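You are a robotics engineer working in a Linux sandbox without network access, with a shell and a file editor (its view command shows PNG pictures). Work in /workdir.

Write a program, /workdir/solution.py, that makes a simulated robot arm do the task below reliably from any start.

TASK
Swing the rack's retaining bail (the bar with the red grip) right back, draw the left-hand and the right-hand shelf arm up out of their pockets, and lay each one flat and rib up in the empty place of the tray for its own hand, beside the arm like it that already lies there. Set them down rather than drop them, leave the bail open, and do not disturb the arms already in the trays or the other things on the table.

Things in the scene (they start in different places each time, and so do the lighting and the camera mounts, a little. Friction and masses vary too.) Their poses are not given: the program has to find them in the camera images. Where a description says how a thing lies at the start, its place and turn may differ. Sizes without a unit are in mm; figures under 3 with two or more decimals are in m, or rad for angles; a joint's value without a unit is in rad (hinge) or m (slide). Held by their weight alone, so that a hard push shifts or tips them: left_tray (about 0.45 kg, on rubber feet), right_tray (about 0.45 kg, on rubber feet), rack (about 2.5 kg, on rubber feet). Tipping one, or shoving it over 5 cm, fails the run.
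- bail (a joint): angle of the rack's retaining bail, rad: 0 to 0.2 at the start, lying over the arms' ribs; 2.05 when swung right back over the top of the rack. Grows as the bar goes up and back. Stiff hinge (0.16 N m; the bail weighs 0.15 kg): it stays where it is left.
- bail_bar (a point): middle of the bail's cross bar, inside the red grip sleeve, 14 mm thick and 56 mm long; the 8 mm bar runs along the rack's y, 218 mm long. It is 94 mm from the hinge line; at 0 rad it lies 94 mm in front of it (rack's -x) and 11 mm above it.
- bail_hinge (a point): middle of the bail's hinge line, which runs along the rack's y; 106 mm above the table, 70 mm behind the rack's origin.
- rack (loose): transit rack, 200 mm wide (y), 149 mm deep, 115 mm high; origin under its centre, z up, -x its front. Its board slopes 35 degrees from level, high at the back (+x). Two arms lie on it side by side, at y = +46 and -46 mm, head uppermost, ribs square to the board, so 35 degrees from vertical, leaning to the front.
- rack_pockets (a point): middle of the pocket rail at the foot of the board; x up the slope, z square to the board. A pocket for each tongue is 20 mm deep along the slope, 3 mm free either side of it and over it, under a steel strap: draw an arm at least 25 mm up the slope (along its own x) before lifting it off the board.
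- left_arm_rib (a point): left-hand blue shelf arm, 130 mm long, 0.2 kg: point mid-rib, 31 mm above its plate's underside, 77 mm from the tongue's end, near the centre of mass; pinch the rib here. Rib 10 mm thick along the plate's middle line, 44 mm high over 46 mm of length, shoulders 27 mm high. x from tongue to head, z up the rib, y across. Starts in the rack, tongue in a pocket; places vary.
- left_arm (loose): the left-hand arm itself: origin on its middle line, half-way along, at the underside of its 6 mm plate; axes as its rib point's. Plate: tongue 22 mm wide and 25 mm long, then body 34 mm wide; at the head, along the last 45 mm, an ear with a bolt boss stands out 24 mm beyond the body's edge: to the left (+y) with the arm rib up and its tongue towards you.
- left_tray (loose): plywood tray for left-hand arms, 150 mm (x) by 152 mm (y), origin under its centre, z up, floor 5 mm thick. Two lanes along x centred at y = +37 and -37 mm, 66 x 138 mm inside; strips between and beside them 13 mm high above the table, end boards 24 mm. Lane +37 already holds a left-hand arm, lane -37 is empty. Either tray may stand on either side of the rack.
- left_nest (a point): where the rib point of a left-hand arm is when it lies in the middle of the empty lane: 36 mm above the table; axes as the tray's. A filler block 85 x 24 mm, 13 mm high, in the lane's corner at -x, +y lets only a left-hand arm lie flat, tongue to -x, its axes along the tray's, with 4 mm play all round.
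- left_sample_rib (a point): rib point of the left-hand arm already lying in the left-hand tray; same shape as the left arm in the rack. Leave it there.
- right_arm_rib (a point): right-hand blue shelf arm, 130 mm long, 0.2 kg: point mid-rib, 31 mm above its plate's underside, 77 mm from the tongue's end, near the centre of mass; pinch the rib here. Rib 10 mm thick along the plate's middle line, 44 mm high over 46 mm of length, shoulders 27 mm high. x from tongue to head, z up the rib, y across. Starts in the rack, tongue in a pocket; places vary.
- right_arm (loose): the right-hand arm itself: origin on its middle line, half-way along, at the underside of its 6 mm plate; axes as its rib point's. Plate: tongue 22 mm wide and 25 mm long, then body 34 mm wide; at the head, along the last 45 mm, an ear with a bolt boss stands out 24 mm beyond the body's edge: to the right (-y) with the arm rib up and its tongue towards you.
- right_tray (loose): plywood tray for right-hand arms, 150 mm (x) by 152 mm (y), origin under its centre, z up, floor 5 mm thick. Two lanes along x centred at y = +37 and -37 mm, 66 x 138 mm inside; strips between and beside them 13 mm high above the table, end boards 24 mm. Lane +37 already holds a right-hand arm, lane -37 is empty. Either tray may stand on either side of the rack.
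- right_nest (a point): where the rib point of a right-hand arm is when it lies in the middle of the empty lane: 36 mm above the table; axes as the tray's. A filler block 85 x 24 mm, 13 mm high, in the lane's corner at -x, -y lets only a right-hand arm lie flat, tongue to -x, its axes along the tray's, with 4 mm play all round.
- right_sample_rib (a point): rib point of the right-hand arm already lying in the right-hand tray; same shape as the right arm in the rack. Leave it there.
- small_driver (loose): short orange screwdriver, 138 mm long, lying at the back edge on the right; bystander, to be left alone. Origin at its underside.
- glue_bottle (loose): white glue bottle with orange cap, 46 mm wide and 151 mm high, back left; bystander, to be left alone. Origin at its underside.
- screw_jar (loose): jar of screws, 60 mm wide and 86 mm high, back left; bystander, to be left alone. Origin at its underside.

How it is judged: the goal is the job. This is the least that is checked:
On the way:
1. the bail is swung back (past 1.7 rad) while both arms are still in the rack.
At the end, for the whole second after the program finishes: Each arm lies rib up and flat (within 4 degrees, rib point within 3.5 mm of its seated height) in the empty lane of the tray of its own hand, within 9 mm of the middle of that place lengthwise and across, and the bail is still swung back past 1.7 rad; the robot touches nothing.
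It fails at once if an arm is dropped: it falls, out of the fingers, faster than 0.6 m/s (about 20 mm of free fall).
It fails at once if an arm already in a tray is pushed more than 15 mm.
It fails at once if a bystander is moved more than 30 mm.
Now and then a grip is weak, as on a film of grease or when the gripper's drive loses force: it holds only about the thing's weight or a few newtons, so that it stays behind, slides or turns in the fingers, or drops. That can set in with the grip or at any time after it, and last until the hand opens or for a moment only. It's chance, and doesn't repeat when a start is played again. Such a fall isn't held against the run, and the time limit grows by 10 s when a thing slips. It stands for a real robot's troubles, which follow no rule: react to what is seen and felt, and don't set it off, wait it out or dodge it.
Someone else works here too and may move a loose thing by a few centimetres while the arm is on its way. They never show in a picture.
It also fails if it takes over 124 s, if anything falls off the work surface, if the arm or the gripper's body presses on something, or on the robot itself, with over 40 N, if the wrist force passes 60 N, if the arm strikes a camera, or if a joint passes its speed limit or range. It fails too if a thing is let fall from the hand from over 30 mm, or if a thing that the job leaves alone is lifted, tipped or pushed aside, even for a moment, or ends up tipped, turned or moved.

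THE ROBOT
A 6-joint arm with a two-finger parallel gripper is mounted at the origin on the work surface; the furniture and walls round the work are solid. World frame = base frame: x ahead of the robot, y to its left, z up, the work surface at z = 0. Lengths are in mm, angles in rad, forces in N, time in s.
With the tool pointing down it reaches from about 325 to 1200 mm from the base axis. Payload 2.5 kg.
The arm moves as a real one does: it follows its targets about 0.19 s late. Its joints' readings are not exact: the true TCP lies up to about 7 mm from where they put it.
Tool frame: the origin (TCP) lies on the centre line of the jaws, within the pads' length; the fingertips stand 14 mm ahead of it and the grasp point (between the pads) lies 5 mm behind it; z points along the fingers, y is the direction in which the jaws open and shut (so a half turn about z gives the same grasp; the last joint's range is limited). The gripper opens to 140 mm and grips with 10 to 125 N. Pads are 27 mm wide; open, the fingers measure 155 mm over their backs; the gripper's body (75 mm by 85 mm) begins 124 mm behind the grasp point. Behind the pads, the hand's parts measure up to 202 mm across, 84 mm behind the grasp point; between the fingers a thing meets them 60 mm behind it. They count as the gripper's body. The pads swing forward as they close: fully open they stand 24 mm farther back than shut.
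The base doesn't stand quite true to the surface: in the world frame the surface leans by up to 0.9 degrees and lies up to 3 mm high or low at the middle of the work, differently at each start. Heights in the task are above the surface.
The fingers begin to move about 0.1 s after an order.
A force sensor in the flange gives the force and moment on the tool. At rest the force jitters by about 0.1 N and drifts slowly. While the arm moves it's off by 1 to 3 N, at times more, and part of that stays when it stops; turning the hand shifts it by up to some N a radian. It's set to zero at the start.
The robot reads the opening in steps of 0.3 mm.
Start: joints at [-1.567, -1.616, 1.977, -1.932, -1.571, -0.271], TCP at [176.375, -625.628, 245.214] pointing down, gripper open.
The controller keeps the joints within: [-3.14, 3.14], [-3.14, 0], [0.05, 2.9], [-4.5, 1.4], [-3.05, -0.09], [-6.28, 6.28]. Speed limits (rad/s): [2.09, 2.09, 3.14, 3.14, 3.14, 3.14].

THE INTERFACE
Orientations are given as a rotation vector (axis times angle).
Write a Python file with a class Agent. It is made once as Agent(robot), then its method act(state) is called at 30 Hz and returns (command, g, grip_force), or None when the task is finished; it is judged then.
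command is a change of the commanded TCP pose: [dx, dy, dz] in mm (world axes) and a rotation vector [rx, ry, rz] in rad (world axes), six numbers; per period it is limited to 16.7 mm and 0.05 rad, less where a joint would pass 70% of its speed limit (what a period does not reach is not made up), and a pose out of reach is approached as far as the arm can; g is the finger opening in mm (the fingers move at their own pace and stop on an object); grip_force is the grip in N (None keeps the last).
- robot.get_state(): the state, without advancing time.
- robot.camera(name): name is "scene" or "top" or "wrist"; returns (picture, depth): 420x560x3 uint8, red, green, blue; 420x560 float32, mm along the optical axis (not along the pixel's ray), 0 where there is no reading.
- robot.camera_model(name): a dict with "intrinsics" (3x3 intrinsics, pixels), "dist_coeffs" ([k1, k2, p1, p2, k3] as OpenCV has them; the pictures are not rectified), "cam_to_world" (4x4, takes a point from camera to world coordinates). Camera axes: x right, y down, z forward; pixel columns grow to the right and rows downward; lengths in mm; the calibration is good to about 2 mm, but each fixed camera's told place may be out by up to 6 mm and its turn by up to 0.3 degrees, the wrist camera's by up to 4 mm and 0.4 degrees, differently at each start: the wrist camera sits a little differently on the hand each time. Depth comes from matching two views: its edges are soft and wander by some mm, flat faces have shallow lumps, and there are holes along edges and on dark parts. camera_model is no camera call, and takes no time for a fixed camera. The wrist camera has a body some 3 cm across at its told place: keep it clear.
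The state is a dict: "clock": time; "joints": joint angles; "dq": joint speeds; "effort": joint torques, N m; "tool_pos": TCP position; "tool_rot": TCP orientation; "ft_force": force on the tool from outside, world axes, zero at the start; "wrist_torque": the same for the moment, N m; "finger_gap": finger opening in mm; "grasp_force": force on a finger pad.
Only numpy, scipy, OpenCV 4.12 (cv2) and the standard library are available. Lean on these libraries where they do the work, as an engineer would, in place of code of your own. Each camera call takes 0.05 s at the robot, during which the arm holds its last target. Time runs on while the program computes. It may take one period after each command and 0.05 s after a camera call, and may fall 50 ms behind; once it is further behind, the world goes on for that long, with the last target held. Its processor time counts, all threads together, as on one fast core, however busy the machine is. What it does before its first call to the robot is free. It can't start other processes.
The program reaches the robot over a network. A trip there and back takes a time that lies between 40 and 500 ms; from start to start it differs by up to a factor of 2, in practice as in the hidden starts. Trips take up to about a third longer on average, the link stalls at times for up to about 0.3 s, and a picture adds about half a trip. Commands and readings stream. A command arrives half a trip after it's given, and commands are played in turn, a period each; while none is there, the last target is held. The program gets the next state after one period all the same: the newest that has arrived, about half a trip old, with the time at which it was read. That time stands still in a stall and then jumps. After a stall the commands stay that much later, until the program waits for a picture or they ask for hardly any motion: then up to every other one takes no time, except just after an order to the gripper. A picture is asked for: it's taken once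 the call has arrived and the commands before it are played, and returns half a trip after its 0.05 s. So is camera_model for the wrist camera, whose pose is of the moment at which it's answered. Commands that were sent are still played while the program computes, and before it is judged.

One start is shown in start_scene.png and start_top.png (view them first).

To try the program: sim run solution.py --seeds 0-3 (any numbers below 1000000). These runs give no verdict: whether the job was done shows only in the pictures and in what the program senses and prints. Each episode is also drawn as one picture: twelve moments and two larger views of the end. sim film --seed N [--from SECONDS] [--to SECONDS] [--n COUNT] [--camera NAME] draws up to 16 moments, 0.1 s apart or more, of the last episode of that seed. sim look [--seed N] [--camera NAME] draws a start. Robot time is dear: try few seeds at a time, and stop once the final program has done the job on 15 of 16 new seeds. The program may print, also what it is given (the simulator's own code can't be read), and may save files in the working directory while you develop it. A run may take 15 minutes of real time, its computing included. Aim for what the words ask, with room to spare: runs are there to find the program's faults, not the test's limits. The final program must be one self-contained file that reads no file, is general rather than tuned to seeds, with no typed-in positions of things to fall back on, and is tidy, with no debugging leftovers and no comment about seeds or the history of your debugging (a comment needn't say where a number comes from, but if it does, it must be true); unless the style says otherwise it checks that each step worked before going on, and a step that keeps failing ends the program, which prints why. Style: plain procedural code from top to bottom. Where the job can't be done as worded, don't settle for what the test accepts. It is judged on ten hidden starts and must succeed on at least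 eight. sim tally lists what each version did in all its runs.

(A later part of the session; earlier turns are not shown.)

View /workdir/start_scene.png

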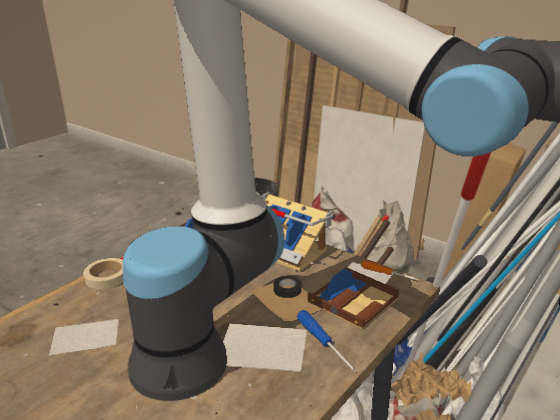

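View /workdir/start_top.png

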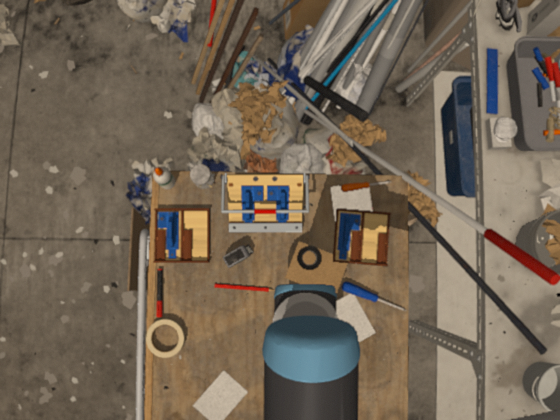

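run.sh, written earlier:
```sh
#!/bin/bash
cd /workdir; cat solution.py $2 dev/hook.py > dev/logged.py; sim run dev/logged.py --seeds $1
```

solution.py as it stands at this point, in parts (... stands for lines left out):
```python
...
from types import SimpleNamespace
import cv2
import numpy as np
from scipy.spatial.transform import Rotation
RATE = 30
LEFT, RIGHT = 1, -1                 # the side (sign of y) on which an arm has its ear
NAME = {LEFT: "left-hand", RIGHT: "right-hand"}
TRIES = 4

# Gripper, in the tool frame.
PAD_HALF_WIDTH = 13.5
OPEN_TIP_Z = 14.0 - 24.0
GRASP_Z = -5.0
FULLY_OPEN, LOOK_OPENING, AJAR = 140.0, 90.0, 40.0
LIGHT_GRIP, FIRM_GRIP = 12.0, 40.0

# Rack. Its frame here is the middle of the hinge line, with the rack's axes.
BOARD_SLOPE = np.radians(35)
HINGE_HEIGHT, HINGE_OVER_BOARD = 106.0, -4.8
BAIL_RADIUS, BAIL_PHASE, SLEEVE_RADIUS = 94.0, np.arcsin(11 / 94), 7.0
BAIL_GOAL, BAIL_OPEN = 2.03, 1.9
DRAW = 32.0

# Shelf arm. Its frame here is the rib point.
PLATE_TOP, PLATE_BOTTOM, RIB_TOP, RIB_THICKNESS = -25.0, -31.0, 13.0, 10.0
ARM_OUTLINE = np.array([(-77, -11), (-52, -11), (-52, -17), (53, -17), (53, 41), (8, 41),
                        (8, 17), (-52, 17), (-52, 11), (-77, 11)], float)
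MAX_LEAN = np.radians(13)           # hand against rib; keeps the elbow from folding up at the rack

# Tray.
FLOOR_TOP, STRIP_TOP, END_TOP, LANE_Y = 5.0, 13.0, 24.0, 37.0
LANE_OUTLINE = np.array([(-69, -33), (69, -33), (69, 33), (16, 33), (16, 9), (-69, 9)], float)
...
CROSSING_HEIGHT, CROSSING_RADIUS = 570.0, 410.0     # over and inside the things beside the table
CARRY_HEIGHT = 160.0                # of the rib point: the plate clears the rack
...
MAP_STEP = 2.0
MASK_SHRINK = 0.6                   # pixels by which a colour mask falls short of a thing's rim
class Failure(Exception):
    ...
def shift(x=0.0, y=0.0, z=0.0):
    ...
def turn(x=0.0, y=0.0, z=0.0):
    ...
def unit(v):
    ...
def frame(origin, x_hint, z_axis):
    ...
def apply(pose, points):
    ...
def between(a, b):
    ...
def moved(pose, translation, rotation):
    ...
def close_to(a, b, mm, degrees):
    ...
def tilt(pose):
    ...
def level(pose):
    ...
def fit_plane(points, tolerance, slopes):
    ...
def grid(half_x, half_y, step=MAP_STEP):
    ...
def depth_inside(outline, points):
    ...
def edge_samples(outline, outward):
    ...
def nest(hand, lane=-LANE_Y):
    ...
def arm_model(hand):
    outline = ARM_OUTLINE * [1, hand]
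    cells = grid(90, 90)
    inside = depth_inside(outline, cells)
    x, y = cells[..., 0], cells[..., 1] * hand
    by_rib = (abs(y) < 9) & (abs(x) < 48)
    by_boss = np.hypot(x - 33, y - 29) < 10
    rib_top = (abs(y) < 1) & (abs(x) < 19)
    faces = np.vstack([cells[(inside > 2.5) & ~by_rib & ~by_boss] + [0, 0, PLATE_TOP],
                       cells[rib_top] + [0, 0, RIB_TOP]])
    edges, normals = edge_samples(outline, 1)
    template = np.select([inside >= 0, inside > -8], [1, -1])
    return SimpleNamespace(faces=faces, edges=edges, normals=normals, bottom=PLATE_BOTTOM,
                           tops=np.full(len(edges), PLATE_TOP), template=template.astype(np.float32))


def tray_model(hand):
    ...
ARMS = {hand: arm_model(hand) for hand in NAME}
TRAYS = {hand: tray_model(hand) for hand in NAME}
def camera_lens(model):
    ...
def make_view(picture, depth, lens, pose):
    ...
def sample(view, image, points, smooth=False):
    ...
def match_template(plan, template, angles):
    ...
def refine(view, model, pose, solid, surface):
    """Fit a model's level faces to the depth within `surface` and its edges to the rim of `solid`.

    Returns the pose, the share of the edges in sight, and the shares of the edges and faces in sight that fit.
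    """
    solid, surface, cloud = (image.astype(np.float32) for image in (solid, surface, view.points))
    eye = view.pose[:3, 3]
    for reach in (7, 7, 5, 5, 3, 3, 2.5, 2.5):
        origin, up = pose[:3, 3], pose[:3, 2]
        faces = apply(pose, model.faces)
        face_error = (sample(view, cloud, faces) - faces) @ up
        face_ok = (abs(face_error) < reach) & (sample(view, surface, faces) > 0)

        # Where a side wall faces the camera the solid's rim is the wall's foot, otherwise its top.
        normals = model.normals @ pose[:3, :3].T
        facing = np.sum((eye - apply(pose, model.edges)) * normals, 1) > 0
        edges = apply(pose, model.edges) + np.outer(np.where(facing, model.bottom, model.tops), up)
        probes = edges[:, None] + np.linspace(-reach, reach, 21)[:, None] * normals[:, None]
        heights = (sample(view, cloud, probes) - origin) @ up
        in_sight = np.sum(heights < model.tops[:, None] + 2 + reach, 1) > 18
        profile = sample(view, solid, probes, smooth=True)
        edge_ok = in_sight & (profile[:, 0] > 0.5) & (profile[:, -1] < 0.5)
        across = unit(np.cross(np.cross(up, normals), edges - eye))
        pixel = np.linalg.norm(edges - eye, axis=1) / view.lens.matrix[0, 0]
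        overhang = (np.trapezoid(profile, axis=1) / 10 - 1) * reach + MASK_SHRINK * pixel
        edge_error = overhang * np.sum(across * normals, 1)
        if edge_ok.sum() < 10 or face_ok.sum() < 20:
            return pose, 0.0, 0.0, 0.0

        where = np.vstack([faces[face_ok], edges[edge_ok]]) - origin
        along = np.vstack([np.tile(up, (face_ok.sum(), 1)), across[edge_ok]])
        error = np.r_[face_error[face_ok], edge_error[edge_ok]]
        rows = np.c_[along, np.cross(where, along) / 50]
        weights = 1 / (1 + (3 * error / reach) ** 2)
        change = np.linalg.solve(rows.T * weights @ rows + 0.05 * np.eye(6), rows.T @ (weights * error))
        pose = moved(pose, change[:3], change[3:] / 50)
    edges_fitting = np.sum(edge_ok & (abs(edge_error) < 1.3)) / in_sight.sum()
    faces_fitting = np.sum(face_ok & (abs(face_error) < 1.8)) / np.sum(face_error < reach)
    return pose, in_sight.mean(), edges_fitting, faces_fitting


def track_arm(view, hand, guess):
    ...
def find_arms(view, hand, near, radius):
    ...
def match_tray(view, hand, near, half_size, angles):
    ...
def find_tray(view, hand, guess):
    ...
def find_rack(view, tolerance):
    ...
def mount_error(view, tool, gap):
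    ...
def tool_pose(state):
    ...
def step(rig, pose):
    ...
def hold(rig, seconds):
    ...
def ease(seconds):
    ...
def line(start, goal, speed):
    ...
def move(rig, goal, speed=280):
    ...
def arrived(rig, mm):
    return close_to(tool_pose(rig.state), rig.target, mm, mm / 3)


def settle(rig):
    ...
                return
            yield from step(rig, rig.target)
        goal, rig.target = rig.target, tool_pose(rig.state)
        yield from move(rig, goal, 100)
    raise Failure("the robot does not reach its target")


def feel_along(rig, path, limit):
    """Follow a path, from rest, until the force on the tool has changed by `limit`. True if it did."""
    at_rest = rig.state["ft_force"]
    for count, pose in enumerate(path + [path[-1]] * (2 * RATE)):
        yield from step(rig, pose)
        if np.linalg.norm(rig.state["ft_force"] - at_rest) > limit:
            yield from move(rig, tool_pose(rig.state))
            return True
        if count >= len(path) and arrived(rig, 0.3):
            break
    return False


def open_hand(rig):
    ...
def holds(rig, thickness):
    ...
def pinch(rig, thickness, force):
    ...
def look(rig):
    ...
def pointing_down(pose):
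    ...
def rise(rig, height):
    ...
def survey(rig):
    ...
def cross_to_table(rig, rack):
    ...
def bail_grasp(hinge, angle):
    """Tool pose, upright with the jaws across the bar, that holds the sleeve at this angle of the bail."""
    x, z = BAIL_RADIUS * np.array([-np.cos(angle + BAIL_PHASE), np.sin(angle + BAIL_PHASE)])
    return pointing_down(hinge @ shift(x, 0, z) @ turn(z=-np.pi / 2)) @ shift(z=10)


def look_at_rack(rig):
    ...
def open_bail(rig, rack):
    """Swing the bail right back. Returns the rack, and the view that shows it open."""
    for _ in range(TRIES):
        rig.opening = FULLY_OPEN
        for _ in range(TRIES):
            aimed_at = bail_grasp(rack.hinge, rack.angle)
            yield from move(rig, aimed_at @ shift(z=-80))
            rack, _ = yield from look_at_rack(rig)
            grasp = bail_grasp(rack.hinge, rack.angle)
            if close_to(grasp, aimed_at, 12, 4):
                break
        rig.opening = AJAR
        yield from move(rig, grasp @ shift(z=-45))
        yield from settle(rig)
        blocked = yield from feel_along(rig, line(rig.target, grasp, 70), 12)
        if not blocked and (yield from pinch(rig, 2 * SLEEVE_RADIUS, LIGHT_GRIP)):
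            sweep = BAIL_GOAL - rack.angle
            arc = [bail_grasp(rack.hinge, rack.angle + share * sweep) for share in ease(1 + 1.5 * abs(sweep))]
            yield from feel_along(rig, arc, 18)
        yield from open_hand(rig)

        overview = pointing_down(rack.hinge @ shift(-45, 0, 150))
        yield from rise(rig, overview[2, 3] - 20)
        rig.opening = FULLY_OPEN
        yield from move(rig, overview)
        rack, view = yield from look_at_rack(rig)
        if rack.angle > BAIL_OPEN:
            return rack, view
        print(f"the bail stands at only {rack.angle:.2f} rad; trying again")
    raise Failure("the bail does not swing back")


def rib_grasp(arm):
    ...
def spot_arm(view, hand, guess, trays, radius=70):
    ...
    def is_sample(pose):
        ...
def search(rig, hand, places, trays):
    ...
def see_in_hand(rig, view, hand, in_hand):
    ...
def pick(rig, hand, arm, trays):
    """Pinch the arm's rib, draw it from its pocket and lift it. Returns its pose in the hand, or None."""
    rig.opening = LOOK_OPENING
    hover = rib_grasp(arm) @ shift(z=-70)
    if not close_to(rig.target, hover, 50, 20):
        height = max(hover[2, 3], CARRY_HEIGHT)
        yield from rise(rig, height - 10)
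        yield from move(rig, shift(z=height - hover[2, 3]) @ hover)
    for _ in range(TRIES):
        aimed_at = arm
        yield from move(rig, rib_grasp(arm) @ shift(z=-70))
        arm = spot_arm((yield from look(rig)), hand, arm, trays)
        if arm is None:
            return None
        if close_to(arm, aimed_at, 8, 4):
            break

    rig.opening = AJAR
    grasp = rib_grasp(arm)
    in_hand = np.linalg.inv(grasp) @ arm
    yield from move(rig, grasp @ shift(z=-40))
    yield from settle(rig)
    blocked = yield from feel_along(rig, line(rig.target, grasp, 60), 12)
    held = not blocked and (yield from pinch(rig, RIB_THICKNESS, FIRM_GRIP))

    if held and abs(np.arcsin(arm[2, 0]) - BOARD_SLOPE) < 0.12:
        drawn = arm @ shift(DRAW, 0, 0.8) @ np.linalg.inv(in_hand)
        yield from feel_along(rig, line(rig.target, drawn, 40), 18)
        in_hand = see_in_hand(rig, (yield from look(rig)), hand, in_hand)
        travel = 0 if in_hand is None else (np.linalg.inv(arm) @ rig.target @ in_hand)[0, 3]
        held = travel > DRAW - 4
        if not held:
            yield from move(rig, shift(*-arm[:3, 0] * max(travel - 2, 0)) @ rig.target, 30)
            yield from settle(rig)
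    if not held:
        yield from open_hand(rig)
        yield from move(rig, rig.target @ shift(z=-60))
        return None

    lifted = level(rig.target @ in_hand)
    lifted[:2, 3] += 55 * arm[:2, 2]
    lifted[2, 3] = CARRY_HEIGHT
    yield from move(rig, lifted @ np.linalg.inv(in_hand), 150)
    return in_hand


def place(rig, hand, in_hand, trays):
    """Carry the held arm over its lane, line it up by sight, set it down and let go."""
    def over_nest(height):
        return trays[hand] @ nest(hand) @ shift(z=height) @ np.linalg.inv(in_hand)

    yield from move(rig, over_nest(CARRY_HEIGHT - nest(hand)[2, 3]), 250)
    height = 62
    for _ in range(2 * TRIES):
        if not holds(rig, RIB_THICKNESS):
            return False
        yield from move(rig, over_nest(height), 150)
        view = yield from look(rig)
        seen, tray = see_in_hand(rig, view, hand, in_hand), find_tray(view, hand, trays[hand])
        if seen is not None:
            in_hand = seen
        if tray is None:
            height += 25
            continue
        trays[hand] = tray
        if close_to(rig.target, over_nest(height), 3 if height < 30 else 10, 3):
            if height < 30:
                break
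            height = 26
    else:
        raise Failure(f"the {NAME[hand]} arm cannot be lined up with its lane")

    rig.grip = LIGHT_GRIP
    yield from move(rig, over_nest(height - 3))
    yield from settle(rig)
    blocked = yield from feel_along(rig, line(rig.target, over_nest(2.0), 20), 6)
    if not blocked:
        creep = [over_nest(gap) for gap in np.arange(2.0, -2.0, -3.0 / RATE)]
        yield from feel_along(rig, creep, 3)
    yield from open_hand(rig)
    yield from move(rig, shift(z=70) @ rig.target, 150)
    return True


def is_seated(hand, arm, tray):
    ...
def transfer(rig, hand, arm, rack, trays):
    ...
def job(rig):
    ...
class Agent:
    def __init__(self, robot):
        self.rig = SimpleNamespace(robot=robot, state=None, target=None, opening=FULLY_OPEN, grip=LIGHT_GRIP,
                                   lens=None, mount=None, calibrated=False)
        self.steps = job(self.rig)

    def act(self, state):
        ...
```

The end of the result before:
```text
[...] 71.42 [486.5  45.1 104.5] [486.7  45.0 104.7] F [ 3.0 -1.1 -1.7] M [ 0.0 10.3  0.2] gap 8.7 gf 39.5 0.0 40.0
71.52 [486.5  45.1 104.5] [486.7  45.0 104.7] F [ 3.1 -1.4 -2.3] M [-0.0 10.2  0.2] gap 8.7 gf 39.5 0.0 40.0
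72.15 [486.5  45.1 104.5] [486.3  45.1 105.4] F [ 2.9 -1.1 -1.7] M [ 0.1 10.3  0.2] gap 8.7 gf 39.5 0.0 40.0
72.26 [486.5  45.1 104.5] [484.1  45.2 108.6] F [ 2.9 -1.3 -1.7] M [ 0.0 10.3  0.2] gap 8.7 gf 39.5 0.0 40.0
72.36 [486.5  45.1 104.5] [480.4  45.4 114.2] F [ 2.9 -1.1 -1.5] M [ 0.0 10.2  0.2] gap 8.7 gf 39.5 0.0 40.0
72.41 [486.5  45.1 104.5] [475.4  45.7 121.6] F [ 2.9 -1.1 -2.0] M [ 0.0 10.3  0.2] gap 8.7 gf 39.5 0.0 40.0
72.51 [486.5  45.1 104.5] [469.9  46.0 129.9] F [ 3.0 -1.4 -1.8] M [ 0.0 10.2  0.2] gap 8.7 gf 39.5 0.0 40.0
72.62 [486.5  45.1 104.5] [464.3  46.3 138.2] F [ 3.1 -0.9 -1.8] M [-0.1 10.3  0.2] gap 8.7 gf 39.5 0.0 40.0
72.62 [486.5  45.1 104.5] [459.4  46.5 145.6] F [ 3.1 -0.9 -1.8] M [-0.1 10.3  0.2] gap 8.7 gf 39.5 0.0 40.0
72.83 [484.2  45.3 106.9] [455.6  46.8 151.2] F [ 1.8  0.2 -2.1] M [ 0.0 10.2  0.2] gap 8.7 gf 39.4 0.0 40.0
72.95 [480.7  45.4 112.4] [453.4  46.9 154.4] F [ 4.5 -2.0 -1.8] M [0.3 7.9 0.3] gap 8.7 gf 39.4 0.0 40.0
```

```bash
cd /workdir; python3 - <<'E'
s=open('solution.py').read()
def rep(a,b):
    global s
    assert s.count(a)==1,a
    s=s.replace(a,b)
rep("LIGHT_GRIP, FIRM_GRIP = 12.0, 40.0","BAIL_GRIP, RIB_GRIP = 10.0, 18.0    # light enough to slide in the pads before a wrong contact gets hard")
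rep("""        profile = sample(view, solid, probes, smooth=True)
""","""        profile = sample(view, solid, probes, smooth=True)
        in_sight &= ~((profile[:, -1] > 0.5) & (heights[:, -1] < model.bottom - 3))   # like colour behind it
""")
rep('''def feel_along(rig, path, limit):
    """Follow a path, from rest, until the force on the tool has changed by `limit`. True if it did."""''','''def feel_along(rig, path, limit, back_up=True):
    """Follow a path, from rest, until the force on the tool has changed by `limit`. True if it did.

    The news comes late, so the tool then backs up to where it was when the force was read.
    """''')
rep("""            yield from move(rig, tool_pose(rig.state))
            return True""","""            if back_up:
                yield from move(rig, tool_pose(rig.state))
            return True""")
rep('''    """Tool pose, upright with the jaws across the bar, that holds the sleeve at this angle of the bail."""''','''    """Tool pose, upright with the jaws across the bar, that holds the sleeve at this angle of the bail.

    As the bail turns, the sleeve rolls down the pad that pushes it; the hand allows for that.
    """''')
rep("@ turn(z=-np.pi / 2)) @ shift(z=10)","@ turn(z=-np.pi / 2)) @ shift(z=18 - SLEEVE_RADIUS * angle)")
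rep("2 * SLEEVE_RADIUS, LIGHT_GRIP","2 * SLEEVE_RADIUS, BAIL_GRIP")
rep("feel_along(rig, arc, 18)","feel_along(rig, arc, 22, back_up=False)")
rep("aimed_at @ shift(z=-80)","aimed_at @ shift(z=-85)")
rep("grasp @ shift(z=-45)","grasp @ shift(z=-48)")
rep("close_to(grasp, aimed_at, 12, 4)","close_to(grasp, aimed_at, 20, 5)")
rep("RIB_THICKNESS, FIRM_GRIP","RIB_THICKNESS, RIB_GRIP")
rep("""        drawn = arm @ shift(DRAW, 0, 0.8) @ np.linalg.inv(in_hand)
        yield from feel_along(rig, line(rig.target, drawn, 40), 18)
""","""        eased, drawn = (arm @ shift(x, 0, 0.8) @ np.linalg.inv(in_hand) for x in (0, DRAW))
        yield from feel_along(rig, line(rig.target, eased, 10) + line(eased, drawn, 40), 18)
""")
rep("held = travel > DRAW - 4","held = travel > DRAW - 4 and rig.state[\"grasp_force\"] > 0.6 * RIB_GRIP")
rep("""    rig.grip = LIGHT_GRIP
    yield from move(rig, over_nest(height - 3))
    yield from settle(rig)
    blocked = yield from feel_along(rig, line(rig.target, over_nest(2.0), 20), 6)
    if not blocked:
        creep = [over_nest(gap) for gap in np.arange(2.0, -2.0, -3.0 / RATE)]
        yield from feel_along(rig, creep, 3)
""","""    descent = line(rig.target, over_nest(height - 3), 20) + line(over_nest(height - 3), over_nest(1.6), 22)
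    if not (yield from feel_along(rig, descent, 6)):
        creep = [over_nest(gap) for gap in np.arange(1.6, -1.2, -0.8 / RATE)]
        yield from feel_along(rig, creep, 2)
""")
rep("grip=LIGHT_GRIP","grip=BAIL_GRIP")
open('solution.py','w').write(s)
E
cat > dev/sh.sh <<'E'
#!/bin/bash
for d in $(ls -d /workdir/dev/runs/* | tail -$1); do echo == $d; grep -v -e match_tray -e VIEW $d/log.txt | awk '!/refine/ || ($(NF-1)<0.85 && $(NF-1)>0.6)'; done
E
chmod +x dev/sh.sh; dev/run.sh 5-7; dev/sh.sh 3
```

```text
seed 5: ran (72.81 s, 1.68 s of it while the program computed)
  peaks (forces smoothed over 0.04 s; joint_speed as a share of its limit): {'wrist_N': 14.33, 'joint_speed': 0.37}
  printed:
    /workdir/dev/runs/17992157800_1472
    the left-hand arm lies in its lane
    the right-hand arm lies in its lane
    done
seed 6: ran (73.14 s, 1.55 s of it while the program computed)
  peaks (forces smoothed over 0.04 s; joint_speed as a share of its limit): {'wrist_N': 11.7, 'joint_speed': 0.39}
  printed:
    /workdir/dev/runs/17992157800_1473
    the left-hand arm lies in its lane
    the right-hand arm lies in its lane
    done
seed 7: ran (79.82 s, 2.33 s of it while the program computed)
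  peaks (forces smoothed over 0.04 s; joint_speed as a share of its limit): {'wrist_N': 12.05, 'joint_speed': 0.41}
  printed:
    /workdir/dev/runs/17992157800_1476
    the left-hand arm lies in its lane
    the right-hand arm lies in its lane
    done
seed 5 drawn, picture: /workdir/pics/film_6_5.png
seed 6 drawn, picture: /workdir/pics/film_6_6.png
seed 7 drawn, picture: /workdir/pics/film_6_7.png
3 run
== /workdir/dev/runs/17992157800_1472
  0.00     find_rack <535.3 95.5 96.5 | 1.2 -0.2 0.9> -0.03 93.04
  8.91     mount_error [3.71 0.09 1.51]
  8.91     find_rack <532.3 91.5 100.2 | 0.1 0.4 0.8> 0.07 93.54
 11.77 feel_along -> False peakF [-0.4  0.7  1.8] gap 40.0 gf 0.0 q3 2.46 z 101.17
 12.59 pinch -> True peakF [ 4.4 -0.  -2.3] gap 13.2 gf 13.5 q3 2.46 z 101.02
 18.57 feel_along -> False peakF [-12.3   3.6  10.4] gap 13.2 gf 11.0 q3 2.46 z 174.82
 19.07 open_hand -> None peakF [ 1.9 -4.4 -1.9] gap 38.7 gf 0.0 q3 2.15 z 174.88
 23.22     find_rack <532.3 92.9 100.0 | -0.1 0.3 0.8> 2.02 95.73
 23.22 open_bail -> <532.3 92.9 100.0 | -0.1 0.3 0.8> 2.02 95.73 ns peakF [-10.8   3.4   7.5] gap 139.9 gf 0.0 q3 2.46 z 250.55
 28.52 feel_along -> False peakF [-0.8  0.4  1.3] gap 40.0 gf 0.0 q3 2.73 z 82.91
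 29.35 pinch -> True peakF [-2.1  0.6  3.6] gap 9.3 gf 19.9 q3 2.73 z 82.75
 32.76 feel_along -> False peakF [ 2.1 -0.1 -5.7] gap 9.3 gf 19.3 q3 2.73 z 101.27
 33.71     see_in_hand <0.8 0.4 -5.8 | 0.2 12.5 -179.8>
 34.66 pick -> <0.8 0.4 -5.8 | 0.2 12.5 -179.8> peakF [-2.8 -0.3 -5.2] gap 9.3 gf 19.3 q3 2.73 z 116.74
 38.05     see_in_hand <-0.1 0.2 -5.7 | 0.3 12.6 -180.0>
 39.80     see_in_hand <-0.1 0.2 -5.7 | 0.3 12.6 -179.9>
 42.16 feel_along -> False peakF [0.4 0.4 1. ] gap 9.3 gf 19.3 q3 2.33 z 30.20
 43.51 feel_along -> True peakF [-0.  -0.2  2.8] gap 9.3 gf 19.6 q3 2.33 z 29.36
 44.04 open_hand -> None peakF [ 0.1  0.6 -1.1] gap 35.8 gf 0.0 q3 2.33 z 29.36
 44.73 place -> True peakF [ 0.8 -0.8  4.6] gap 40.0 gf 0.0 q3 2.51 z 40.09
 46.04 is_seated True <0.7 -0.4 0.3 | 0.1 -0.2 -0.2>
 51.92 feel_along -> False peakF [-0.4  0.9 -1.2] gap 40.0 gf 0.0 q3 2.69 z 83.93
 52.76 pinch -> True peakF [-3.4  0.8  4.3] gap 9.3 gf 19.6 q3 2.69 z 83.75
 56.17 feel_along -> False peakF [ 3.5 -0.3 -6.8] gap 9.3 gf 18.9 q3 2.69 z 102.17
 57.14     see_in_hand <1.0 0.3 -6.1 | 0.4 12.7 -180.0>
 58.05 pick -> <1.0 0.3 -6.1 | 0.4 12.7 -180.0> peakF [-6.5  0.9  3. ] gap 9.3 gf 18.9 q3 2.69 z 117.11
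 62.21     see_in_hand <0.0 0.2 -5.7 | 0.5 13.0 180.0>
 64.04     see_in_hand <-0.3 0.4 -5.3 | 0.2 13.3 -179.7>
 66.45 feel_along -> False peakF [1.4 0.1 0.6] gap 9.3 gf 18.9 q3 2.38 z 24.26
 68.64 feel_along -> True peakF [-1.2  0.2  4.1] gap 9.3 gf 19.3 q3 2.38 z 22.78
 69.25 open_hand -> None peakF [-1.1  1.1  5.8] gap 39.2 gf 0.0 q3 2.38 z 22.78
 69.96 place -> True peakF [-0.1  2.4 11.3] gap 40.0 gf 0.0 q3 2.50 z 31.27
 71.25 is_seated True <1.2 -0.6 0.3 | 0.1 0.0 0.4>
== /workdir/dev/runs/17992157800_1473
  0.00     find_rack <537.9 87.4 108.5 | 4.4 0.8 -0.0> 0.04 94.66
  8.56     mount_error [ 0.7   0.59 -3.52]
  8.56     find_rack <531.6 86.3 103.3 | 3.7 0.9 0.4> 0.18 93.31
 11.52 feel_along -> False peakF [-1.3  0.6  1.5] gap 40.0 gf 0.0 q3 2.43 z 115.32
 12.39 pinch -> True peakF [ 3.3 -0.  -3.4] gap 13.2 gf 12.5 q3 2.43 z 115.06
 17.19 feel_along -> False peakF [-6.9  3.7  4.9] gap 13.2 gf 10.3 q3 2.43 z 177.45
 17.81 open_hand -> None peakF [ 2.6 -2.7 -2.4] gap 39.2 gf 0.0 q3 2.15 z 177.47
 22.17     find_rack <530.4 86.3 103.1 | 3.6 1.1 0.4> 2.03 95.29
 22.17 open_bail -> <530.4 86.3 103.1 | 3.6 1.1 0.4> 2.03 95.29 ns peakF [ 4.  -2.7 -7.1] gap 139.9 gf 0.0 q3 2.43 z 253.95
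 27.61 feel_along -> False peakF [-0.2  0.7  1.4] gap 40.0 gf 0.0 q3 2.71 z 86.87
 28.53 pinch -> True peakF [-3.7  0.2  2.8] gap 9.3 gf 19.4 q3 2.71 z 86.74
 31.93 feel_along -> False peakF [ 3.4 -0.  -6.2] gap 9.3 gf 18.7 q3 2.71 z 104.89
 32.95     see_in_hand <0.3 -0.3 -5.1 | 0.2 13.3 179.8>
 33.90 pick -> <0.3 -0.3 -5.1 | 0.2 13.3 179.8> peakF [ 0.7  0.7 -4.5] gap 9.3 gf 18.7 q3 2.71 z 120.09
 37.71     see_in_hand <-0.4 -0.2 -4.9 | 0.3 13.3 -179.8>
 39.68     see_in_hand <-0.4 -0.3 -5.1 | 0.2 13.1 179.8>
 42.19 feel_along -> False peakF [ 1.5  0.5 -0.4] gap 9.3 gf 18.7 q3 2.36 z 31.30
 43.94 feel_along -> True peakF [0.8 0.6 2.7] gap 9.3 gf 18.9 q3 2.36 z 30.23
 44.62 open_hand -> None peakF [-0.8  1.2  5.4] gap 35.8 gf 0.0 q3 2.36 z 30.21
 45.31 place -> True peakF [-2.1  1.5  7.8] gap 40.0 gf 0.0 q3 2.52 z 33.68
 46.80 is_seated True <1.4 -0.5 0.1 | 0.5 0.1 0.1>
 53.98 feel_along -> False peakF [-1.1  0.2  1.7] gap 40.0 gf 0.0 q3 2.70 z 86.81
 54.93 pinch -> True peakF [-7.7 -4.4  9.7] gap 9.3 gf 19.2 q3 2.70 z 86.61
 57.12 feel_along -> False peakF [ 4.9  0.5 -5.3] gap 9.3 gf 18.7 q3 2.70 z 104.90
 58.17     see_in_hand <0.8 0.0 -5.7 | -0.2 12.5 -180.0>
 59.08 pick -> <0.8 0.0 -5.7 | -0.2 12.5 -180.0> peakF [-6.8 -4.6  8.3] gap 9.3 gf 18.7 q3 2.70 z 112.19
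 62.15     see_in_hand <0.1 -0.0 -5.3 | -0.1 13.0 -179.9>
 64.09     see_in_hand <0.1 -0.0 -5.4 | -0.3 12.7 179.9>
 66.50 feel_along -> False peakF [-1.  -0.  -0.5] gap 9.3 gf 18.7 q3 2.37 z 33.14
 68.82 feel_along -> True peakF [-2.  -0.4  7.7] gap 9.3 gf 19.4 q3 2.38 z 31.63
 69.42 open_hand -> None peakF [ 2.2  0.3 -6. ] gap 37.6 gf 0.0 q3 2.38 z 31.60
 70.19 place -> True peakF [-4.3 -0.2 14.1] gap 40.0 gf 0.0 q3 2.57 z 36.47
 71.58 is_seated True <1.2 -0.3 0.2 | -0.1 -0.3 -0.1>
== /workdir/dev/runs/17992157800_1476
  0.00     find_rack <541.5 14.2 108.8 | -15.3 -0.7 1.1> 0.06 96.57
  9.32     mount_error [ 1.09 -1.78 -3.32]
  9.32     find_rack <532.9 15.3 101.6 | -15.0 0.2 1.0> 0.18 93.66
 12.80 feel_along -> False peakF [ 1.8 -0.   0.2] gap 40.0 gf 0.0 q3 2.45 z 113.02
 13.84 pinch -> True peakF [ 3.7 -0.8 -4.2] gap 13.2 gf 12.6 q3 2.45 z 112.92
 18.43 feel_along -> False peakF [-7.   3.   4.2] gap 13.2 gf 10.3 q3 2.45 z 176.53
 19.11 open_hand -> None peakF [ 1.4 -3.2 -2.6] gap 37.6 gf 0.0 q3 2.17 z 176.45
 23.61     find_rack <531.3 14.1 101.5 | -15.1 0.4 0.7> 2.03 94.68
 23.61 open_bail -> <531.3 14.1 101.5 | -15.1 0.4 0.7> 2.03 94.68 ns peakF [ 4.9  0.5 -9.3] gap 139.9 gf 0.0 q3 2.45 z 251.78
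 29.35 feel_along -> False peakF [-0.3  1.7 -0.7] gap 40.0 gf 0.0 q3 2.74 z 83.15
 30.32 pinch -> True peakF [-4.9  1.8  5.4] gap 9.3 gf 19.5 q3 2.74 z 82.99
 33.58 feel_along -> False peakF [ 4.4 -1.5 -6.9] gap 9.3 gf 18.9 q3 2.74 z 101.42
 34.86     see_in_hand <0.6 0.1 -5.5 | 0.2 12.7 -179.9>
 35.83 pick -> <0.6 0.1 -5.5 | 0.2 12.7 -179.9> peakF [-5.4  2.2  5.3] gap 9.3 gf 17.9 q3 2.74 z 113.95
 39.62     see_in_hand None
 41.94     see_in_hand <-0.6 0.1 -4.4 | -0.1 13.3 179.9>
 44.52 feel_along -> False peakF [ 0.1  0.8 -2.1] gap 9.3 gf 17.9 q3 2.40 z 31.50
 46.59 feel_along -> True peakF [-1.4  0.1  3. ] gap 9.3 gf 18.2 q3 2.40 z 30.20
 47.31 open_hand -> None peakF [-3.8 -0.1  9.9] gap 38.7 gf 0.0 q3 2.40 z 30.17
 48.00 place -> True peakF [-4.7 -0.7 13.8] gap 40.0 gf 0.0 q3 2.55 z 34.08
 49.63 is_seated True <1.1 -0.4 0.3 | 0.5 -0.1 -0.2>
 56.43 feel_along -> False peakF [ 0.2 -1.  -1. ] gap 40.0 gf 0.0 q3 2.68 z 84.17
 57.37 pinch -> True peakF [-4.2  1.4  3.9] gap 9.3 gf 19.3 q3 2.68 z 84.03
 60.81 feel_along -> False peakF [ 0.2 -1.4 -3.5] gap 9.3 gf 18.8 q3 2.68 z 102.56
 61.86     see_in_hand <0.0 0.3 -4.7 | -0.3 12.5 179.7>
 62.97 pick -> <0.0 0.3 -4.7 | -0.3 12.5 179.7> peakF [-4.3  1.9  3.6] gap 9.3 gf 18.4 q3 2.68 z 109.78
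 67.04     see_in_hand <-1.2 0.2 -3.9 | -0.6 12.5 179.6>
 68.93     see_in_hand <-1.1 0.2 -4.0 | -0.5 12.1 179.6>
 71.04     see_in_hand <-1.1 0.2 -3.9 | -0.2 12.3 179.9>
 73.65 feel_along -> False peakF [-1.3 -0.6 -0.3] gap 9.3 gf 18.4 q3 2.39 z 26.51
 75.16 feel_along -> True peakF [1.  0.4 2.7] gap 9.3 gf 18.6 q3 2.39 z 25.74
 75.83 open_hand -> None peakF [0.2 0.1 2.1] gap 38.7 gf 0.0 q3 2.39 z 25.75
 76.54 place -> True peakF [1.  1.1 5. ] gap 40.0 gf 0.0 q3 2.55 z 25.97
 78.13 is_seated True <1.1 -0.4 0.2 | 0.1 -0.1 -0.1>
```

```bash
cd /workdir; d=$(ls -d dev/runs/* | tail -1); grep -B6 -A3 "see_in_hand None" $d/log.txt; cat > dev/v.py <<'E'
import sys,glob,pickle; sys.path.insert(0,'/workdir')
from solution import *
def load(run,n):
    d=sorted(glob.glob('/workdir/dev/runs/*'))[run] if isinstance(run,int) else run
    im,dep,K,D,pose,st=pickle.load(open(d+'/v%02d.pkl'%n,'rb'))
    return im,dep,make_view(im,dep,camera_lens({'intrinsics':K,'dist_coeffs':D}),pose),st
def fmt(p): return None if p is None else '<%.1f %.1f %.1f | %.1f %.1f %.1f>'%(*p[:3,3],*Rotation.from_matrix(p[:3,:3]).as_euler('ZYX',True))
def overlay(im,v,mod,pose,mask,k=3,c=None,h=100):
    P=np.vstack([apply(pose,mod.edges+np.outer(mod.tops,[0,0,1])),apply(pose,mod.edges+[0,0,mod.bottom])])
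    L=apply(np.linalg.inv(v.pose),P); uv=cv2.projectPoints(L,np.zeros(3),np.zeros(3),v.lens.matrix,v.lens.distortion)[0][:,0]
    c=np.clip(uv.mean(0).astype(int) if c is None else c,h,[560-h,420-h]); b=cv2.resize(im[c[1]-h:c[1]+h,c[0]-h:c[0]+h,::-1],None,fx=k,fy=k,interpolation=0)
    mk=cv2.resize(mask[c[1]-h:c[1]+h,c[0]-h:c[0]+h].astype(np.uint8),None,fx=k,fy=k,interpolation=0)
    cv2.drawContours(b,cv2.findContours(mk,1,1)[0],-1,(255,255,255),1)
    for i,p in enumerate(uv): cv2.circle(b,tuple(((p-c+h+.5)*k).astype(int).tolist()),1,(0,0,255) if i<len(uv)/2 else (0,255,0),-1)
    return b
if __name__=='__main__':
    ims=[load(int(sys.argv[1]),int(n))[0][...,::-1] for n in sys.argv[2:]]
    ims+=[ims[0]*0]*(-len(ims)%3)
    cv2.imwrite('/workdir/dev/o.png',np.vstack([np.hstack(ims[i:i+3]) for i in range(0,len(ims),3)]))
E
cat > dev/t2.py <<'E'
from v import *
out=[]
for run,n in ((-1,6),(-1,7),(-1,8),(-3,6),(-3,7),(-3,8)):
    im,dep,v,st=load(run,n); g=tool_pose(st)@np.linalg.inv(pointing_down(turn(y=MAX_LEAN))@shift(z=5))
    r=refine(v,ARMS[1],g,v.blue,v.blue); print(fmt(np.linalg.inv(tool_pose(st))@r[0]),r[1:])
    out.append(overlay(im,v,ARMS[1],r[0],v.blue,3,np.array([215,225])))
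cv2.imwrite('/workdir/dev/o.png',np.vstack([np.hstack(out[:3]),np.hstack(out[3:])]))
E
cd dev; python3 t2.py
```

View /workdir/dev/o.png

```text
 34.86     see_in_hand <0.6 0.1 -5.5 | 0.2 12.7 -179.9>
 35.83 pick -> <0.6 0.1 -5.5 | 0.2 12.7 -179.9> peakF [-5.4  2.2  5.3] gap 9.3 gf 17.9 q3 2.74 z 113.95
 39.62 VIEW 7 <388.5 232.9 95.4 | 2.9 12.8 179.9> dq 0.0012
 39.62     refine <389.1 232.8 100.2 | 3.5 -0.1 -0.3> 0.18 1.00 0.97
 39.62     refine <389.1 232.9 100.1 | 3.5 -0.2 -0.4> 0.18 1.00 0.97
 39.62     refine <429.4 274.9 82.0 | -103.5 -59.7 -22.1> 0.00 0.00 0.00
 39.62     see_in_hand None
 39.62     match_tray <372.3 277.1 2.8 | 4.7 0.0 0.0>
 39.62     refine <370.1 279.6 -1.2 | 4.7 0.2 0.6> 0.48 0.98 0.98
 41.94 VIEW 8 <384.4 231.2 54.9 | 5.1 13.0 -179.5> dq 0.0014
<0.6 0.1 -5.5 | 0.2 12.7 -179.9> (np.float64(0.4326923076923077), np.float64(1.0), np.float64(0.9662576687116564))
<-0.5 0.1 -4.7 | -0.6 12.9 179.5> (np.float64(0.18269230769230768), np.float64(1.0), np.float64(0.9749216300940439))
<-0.6 0.2 -4.4 | -0.1 13.3 179.9> (np.float64(0.5576923076923077), np.float64(1.0), np.float64(0.9748427672955975))
<0.8 0.4 -5.8 | 0.2 12.5 -179.8> (np.float64(0.40384615384615385), np.float64(1.0), np.float64(0.9785932721712538))
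<-0.1 0.2 -5.7 | 0.3 12.6 -180.0> (np.float64(0.3269230769230769), np.float64(1.0), np.float64(0.9659442724458205))
<-0.1 0.2 -5.7 | 0.3 12.6 -179.9> (np.float64(0.5480769230769231), np.float64(1.0), np.float64(0.9667673716012085))
```

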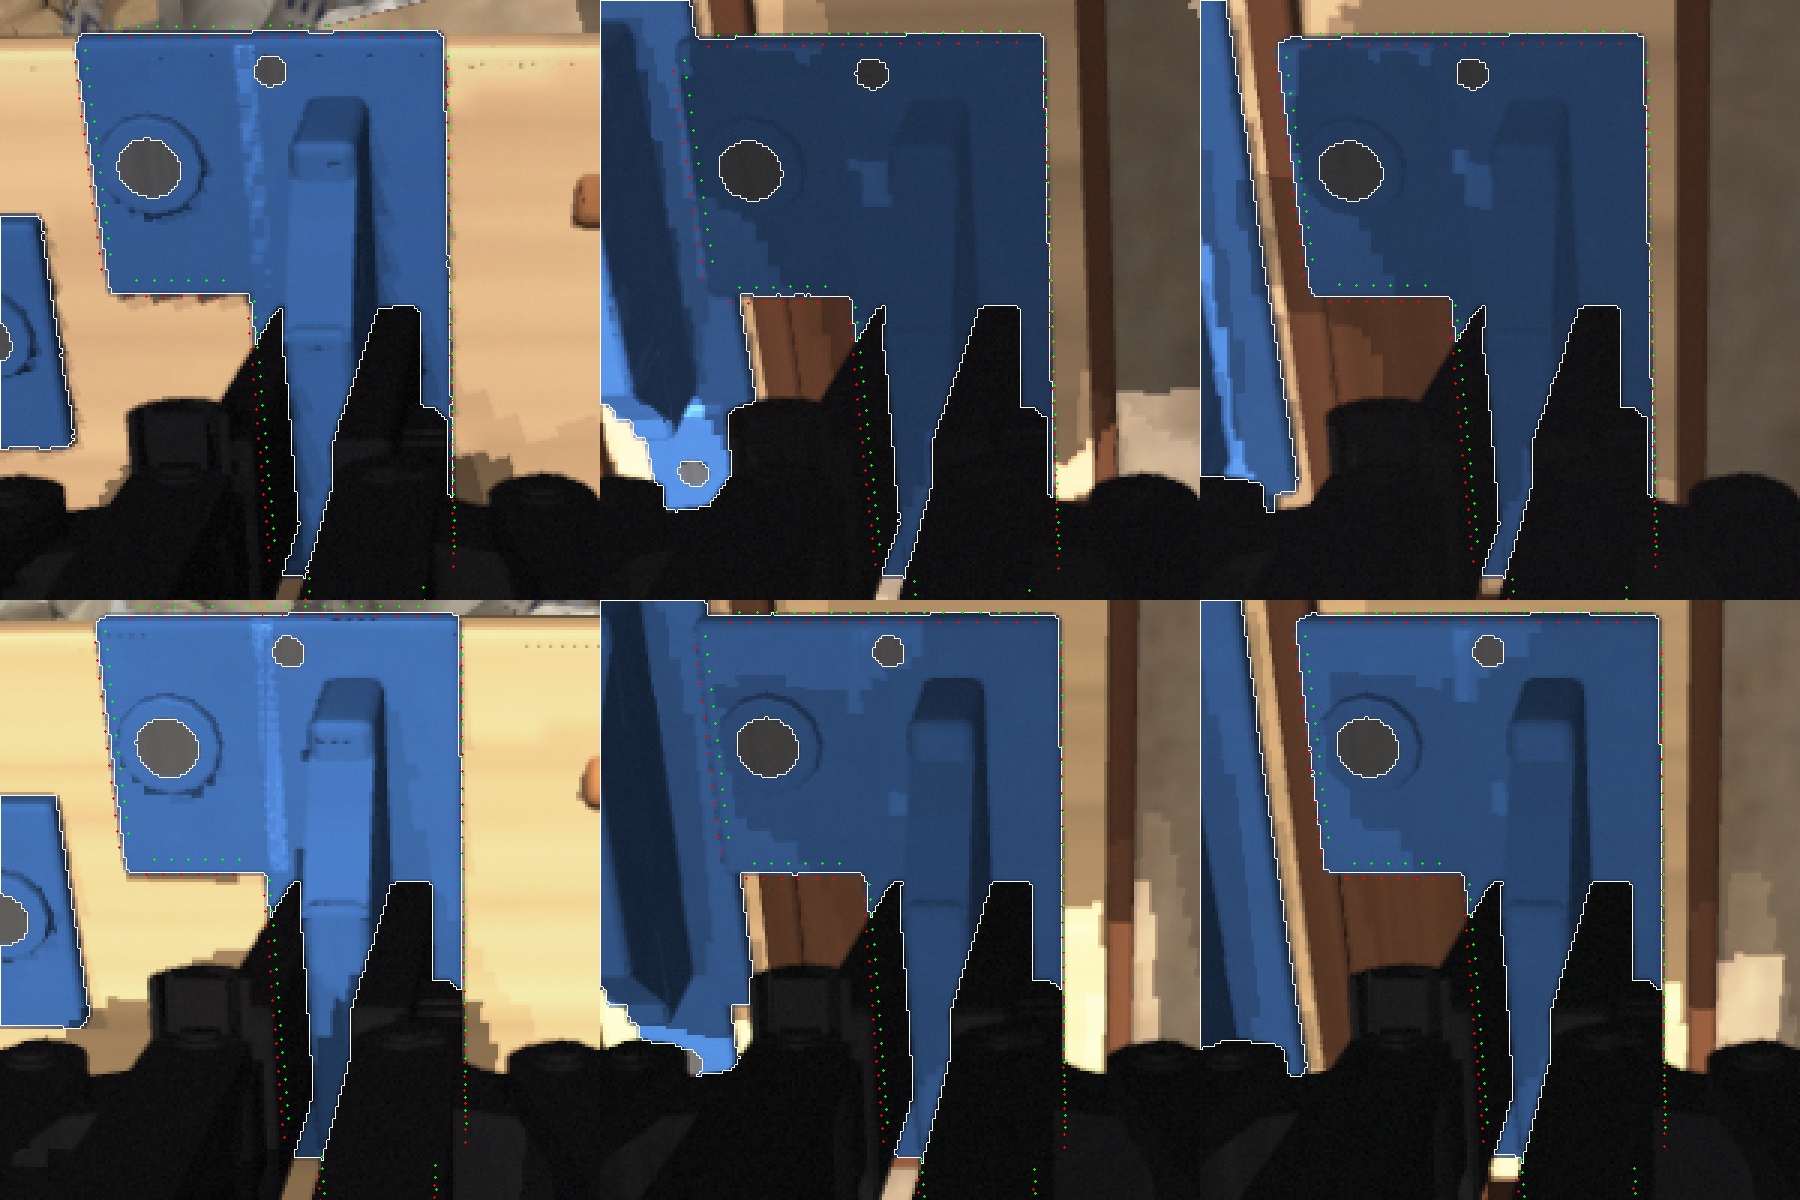

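```bash
cd /workdir; python3 - <<'E'
s=open('solution.py').read()
def rep(a,b):
    global s
    assert s.count(a)==1,a
    s=s.replace(a,b)
rep("normals=normals, bottom=PLATE_BOTTOM,","normals=normals, bottom=PLATE_BOTTOM + PLATE_ROUNDING,")
rep("ARM_OUTLINE = np","PLATE_ROUNDING = 2.5                # the plate's edges are rounded: their foot shows this much higher\nARM_OUTLINE = np")
rep("""        in_sight = np.sum(heights < model.tops[:, None] + 2 + reach, 1) > 18
        profile = sample(view, solid, probes, smooth=True)
        in_sight &= ~((profile[:, -1] > 0.5) & (heights[:, -1] < model.bottom - 3))   # like colour behind it
""","""        profile = sample(view, solid, probes, smooth=True)
        covered = (heights > model.tops[:, None] + 2 + reach) | (np.isnan(heights) & (sample(view, dark, probes) != 0))
        blends_in = (profile[:, -1] > 0.5) & ~(heights[:, -1] > model.bottom - 5)
        in_sight = (covered.sum(1) < 3) & ~blends_in
""")
rep("solid, surface, cloud = (image.astype(np.float32) for image in (solid, surface, view.points))","solid, surface, dark, cloud = (image.astype(np.float32) for image in (solid, surface, view.dark, view.points))")
rep("close_to(tool_pose(rig.state), rig.target, mm, mm / 3)","close_to(tool_pose(rig.state), rig.target, mm, 0.3)")
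rep("arrived(rig, 0.3)","arrived(rig, 0.5)")
open('solution.py','w').write(s)
E
cd dev; python3 t2.py; cd ..;  OMP_NUM_THREADS=1 python3 dev/t1.py | grep -v match | awk '/refine/ && $(NF-1)>0.62' | cut -c1-170 | uniq -w 40;  dev/run.sh 8-15
```

```text
<0.8 0.3 -5.4 | -0.1 12.9 -179.9> (np.float64(0.5673076923076923), np.float64(1.0), np.float64(0.9722222222222222))
<0.2 0.1 -4.8 | -0.4 13.1 179.5> (np.float64(0.4326923076923077), np.float64(1.0), np.float64(0.9659442724458205))
<0.1 0.3 -4.7 | -0.2 13.1 179.9> (np.float64(0.5673076923076923), np.float64(1.0), np.float64(0.9813664596273292))
<0.7 0.4 -5.8 | 0.0 12.6 180.0> (np.float64(0.5576923076923077), np.float64(1.0), np.float64(0.9756838905775076))
<0.7 0.3 -5.9 | 0.2 12.3 -179.9> (np.float64(0.4230769230769231), np.float64(1.0), np.float64(0.9815950920245399))
<0.6 0.2 -5.8 | 0.1 12.6 180.0> (np.float64(0.5576923076923077), np.float64(1.0), np.float64(0.9666666666666667))
      refine (array([ 410.9, -192.3,   -1. ]), array([-0.93,  0.79,  0.37])) [0.98 0.83 0.98]
      refine (array([ 426.1, -145.4,   35.2]), array([-0.78,  0.73,  0.95])) [0.95 1.   0.95]
      refine (array([ 411.3, -192.5,   -0.8]), array([-0.67,  0.77,  0.43])) [0.56 0.93 0.98]
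      refine (array([ 426.8, -144.9,   35.1]), array([-0.65,  0.79,  0.09])) [0.38 1.   0.99]
      refine (array([ 410.9, -192. ,   -0.8]), array([-0.75,  0.89,  0.37])) [0.84 0.82 0.94]
      refine (array([ 426.5, -144.6,   35.2]), array([-0.74,  1.04,  0.11])) [0.88 1.   0.94]
      refine (array([461. ,  47.1,  90.4]), array([ -3.25, -33.92,  -0.14])) [0.76 1.   0.97]
      refine (array([466.4, 138.8,  90.4]), array([ -3.13, -34.25,  -0.6 ])) [0.75 1.   0.95]
      refine (array([461.5,  47.4,  90.8]), array([ -3.4 , -33.83,  -0.38])) [0.76 0.97 0.96]
      refine (array([466.6, 138.4,  90.6]), array([ -3.  , -34.04,   0.12])) [0.75 0.97 0.95]
      refine (array([461.6,  47.3,  91. ]), array([ -3.71, -33.9 ,   0.06])) [0.59 1.   0.98]
      refine (array([466.9, 138.4,  91.3]), array([ -3.45, -33.99,   0.75])) [0.59 1.   0.97]
      refine (array([493.4,  81.3, 111.2]), array([-93.34,   0.15,  34.28])) [0.85 0.53 0.8 ]
      refine (array([466.9, 138.4,  91.3]), array([ -3.45, -33.99,   0.74])) [0.59 1.   0.97]
      refine (array([493.4,  81.3, 111.2]), array([-93.34,   0.16,  34.31])) [0.85 0.53 0.8 ]
      refine (array([419.9, 330.2,  -3. ]), array([-5.77,  1.03, -0.47])) [0.98 0.83 0.96]
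      refine (array([436.4, 355.8,  32.9]), array([-5.33,  0.91, -0.21])) [0.98 1.   0.95]
      refine (array([433.1, 323.5,  28.5]), array([-5.67, -0.22, 65.74])) [0.75 0.63 0.39]
      refine (array([432.9, 328.3,  31.1]), array([-6.84, -1.4 , 55.85])) [0.67 0.84 0.38]
      refine (array([436.5, 355.5,  32.9]), array([-5.25,  0.94,  0.38])) [0.95 0.63 0.69]
seed 8: ran (92.92 s, 2.27 s of it while the program computed)
  peaks (forces smoothed over 0.04 s; joint_speed as a share of its limit): {'wrist_N': 12.2, 'joint_speed': 0.39}
  printed:
    /workdir/dev/runs/17992159846_1603
    the left-hand arm lies in its lane
    giving up: the right-hand arm cannot be lined up with its lane
seed 9: ran (52.7 s, 2.21 s of it while the program computed)
  peaks (forces smoothed over 0.04 s; joint_speed as a share of its limit): {'wrist_N': 7.3, 'joint_speed': 0.35}
  printed:
    /workdir/dev/runs/17992159844_1609
    giving up: the left-hand arm cannot be lined up with its lane
seed 10: ran (92.2 s, 1.81 s of it while the program computed)
  peaks (forces smoothed over 0.04 s; joint_speed as a share of its limit): {'wrist_N': 13.09, 'joint_speed': 0.42}
  printed:
    /workdir/dev/runs/17992159847_1606
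    the left-hand arm lies in its lane
    the right-hand arm is not in its lane yet; taking it again
    the right-hand arm lies in its lane
    done
seed 11: ran (78.59 s, 2.25 s of it while the program computed)
  peaks (forces smoothed over 0.04 s; joint_speed as a share of its limit): {'wrist_N': 8.88, 'joint_speed': 0.42}
  printed:
    /workdir/dev/runs/17992159842_1607
    the left-hand arm lies in its lane
    the right-hand arm lies in its lane
    done
seed 12: ran (81.13 s, 1.77 s of it while the program computed)
  peaks (forces smoothed over 0.04 s; joint_speed as a share of its limit): {'wrist_N': 13.61, 'joint_speed': 0.42}
  printed:
    /workdir/dev/runs/17992160783_1640
    the left-hand arm lies in its lane
    the right-hand arm lies in its lane
    done
seed 13: ran (58.83 s, 2.07 s of it while the program computed)
  peaks (forces smoothed over 0.04 s; joint_speed as a share of its limit): {'wrist_N': 18.44, 'joint_speed': 0.32}
  printed:
    /workdir/dev/runs/17992160999_1661
    giving up: the left-hand arm cannot be lined up with its lane
seed 14: ran (26.27 s, 2.21 s of it while the program computed)
  peaks (forces smoothed over 0.04 s; joint_speed as a share of its limit): {'wrist_N': 5.72, 'joint_speed': 0.32}
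  printed:
    /workdir/dev/runs/17992161331_1684
    giving up: the left-hand arm is not to be seen lying rib up
seed 15: ran (57.49 s, 2.63 s of it while the program computed)
  peaks (forces smoothed over 0.04 s; joint_speed as a share of its limit): {'wrist_N': 9.33, 'joint_speed': 0.35}
  printed:
    /workdir/dev/runs/17992161637_1692
    giving up: the left-hand arm cannot be lined up with its lane
seed 8 drawn, picture: /workdir/pics/film_14_8.png
seed 9 drawn, picture: /workdir/pics/film_14_9.png
seed 10 drawn, picture: /workdir/pics/film_14_10.png
seed 11 drawn, picture: /workdir/pics/film_14_11.png
seed 12 drawn, picture: /workdir/pics/film_14_12.png
seed 13 drawn, picture: /workdir/pics/film_14_13.png
seed 14 drawn, picture: /workdir/pics/film_14_14.png
seed 15 drawn, picture: /workdir/pics/film_14_15.png
8 run
```

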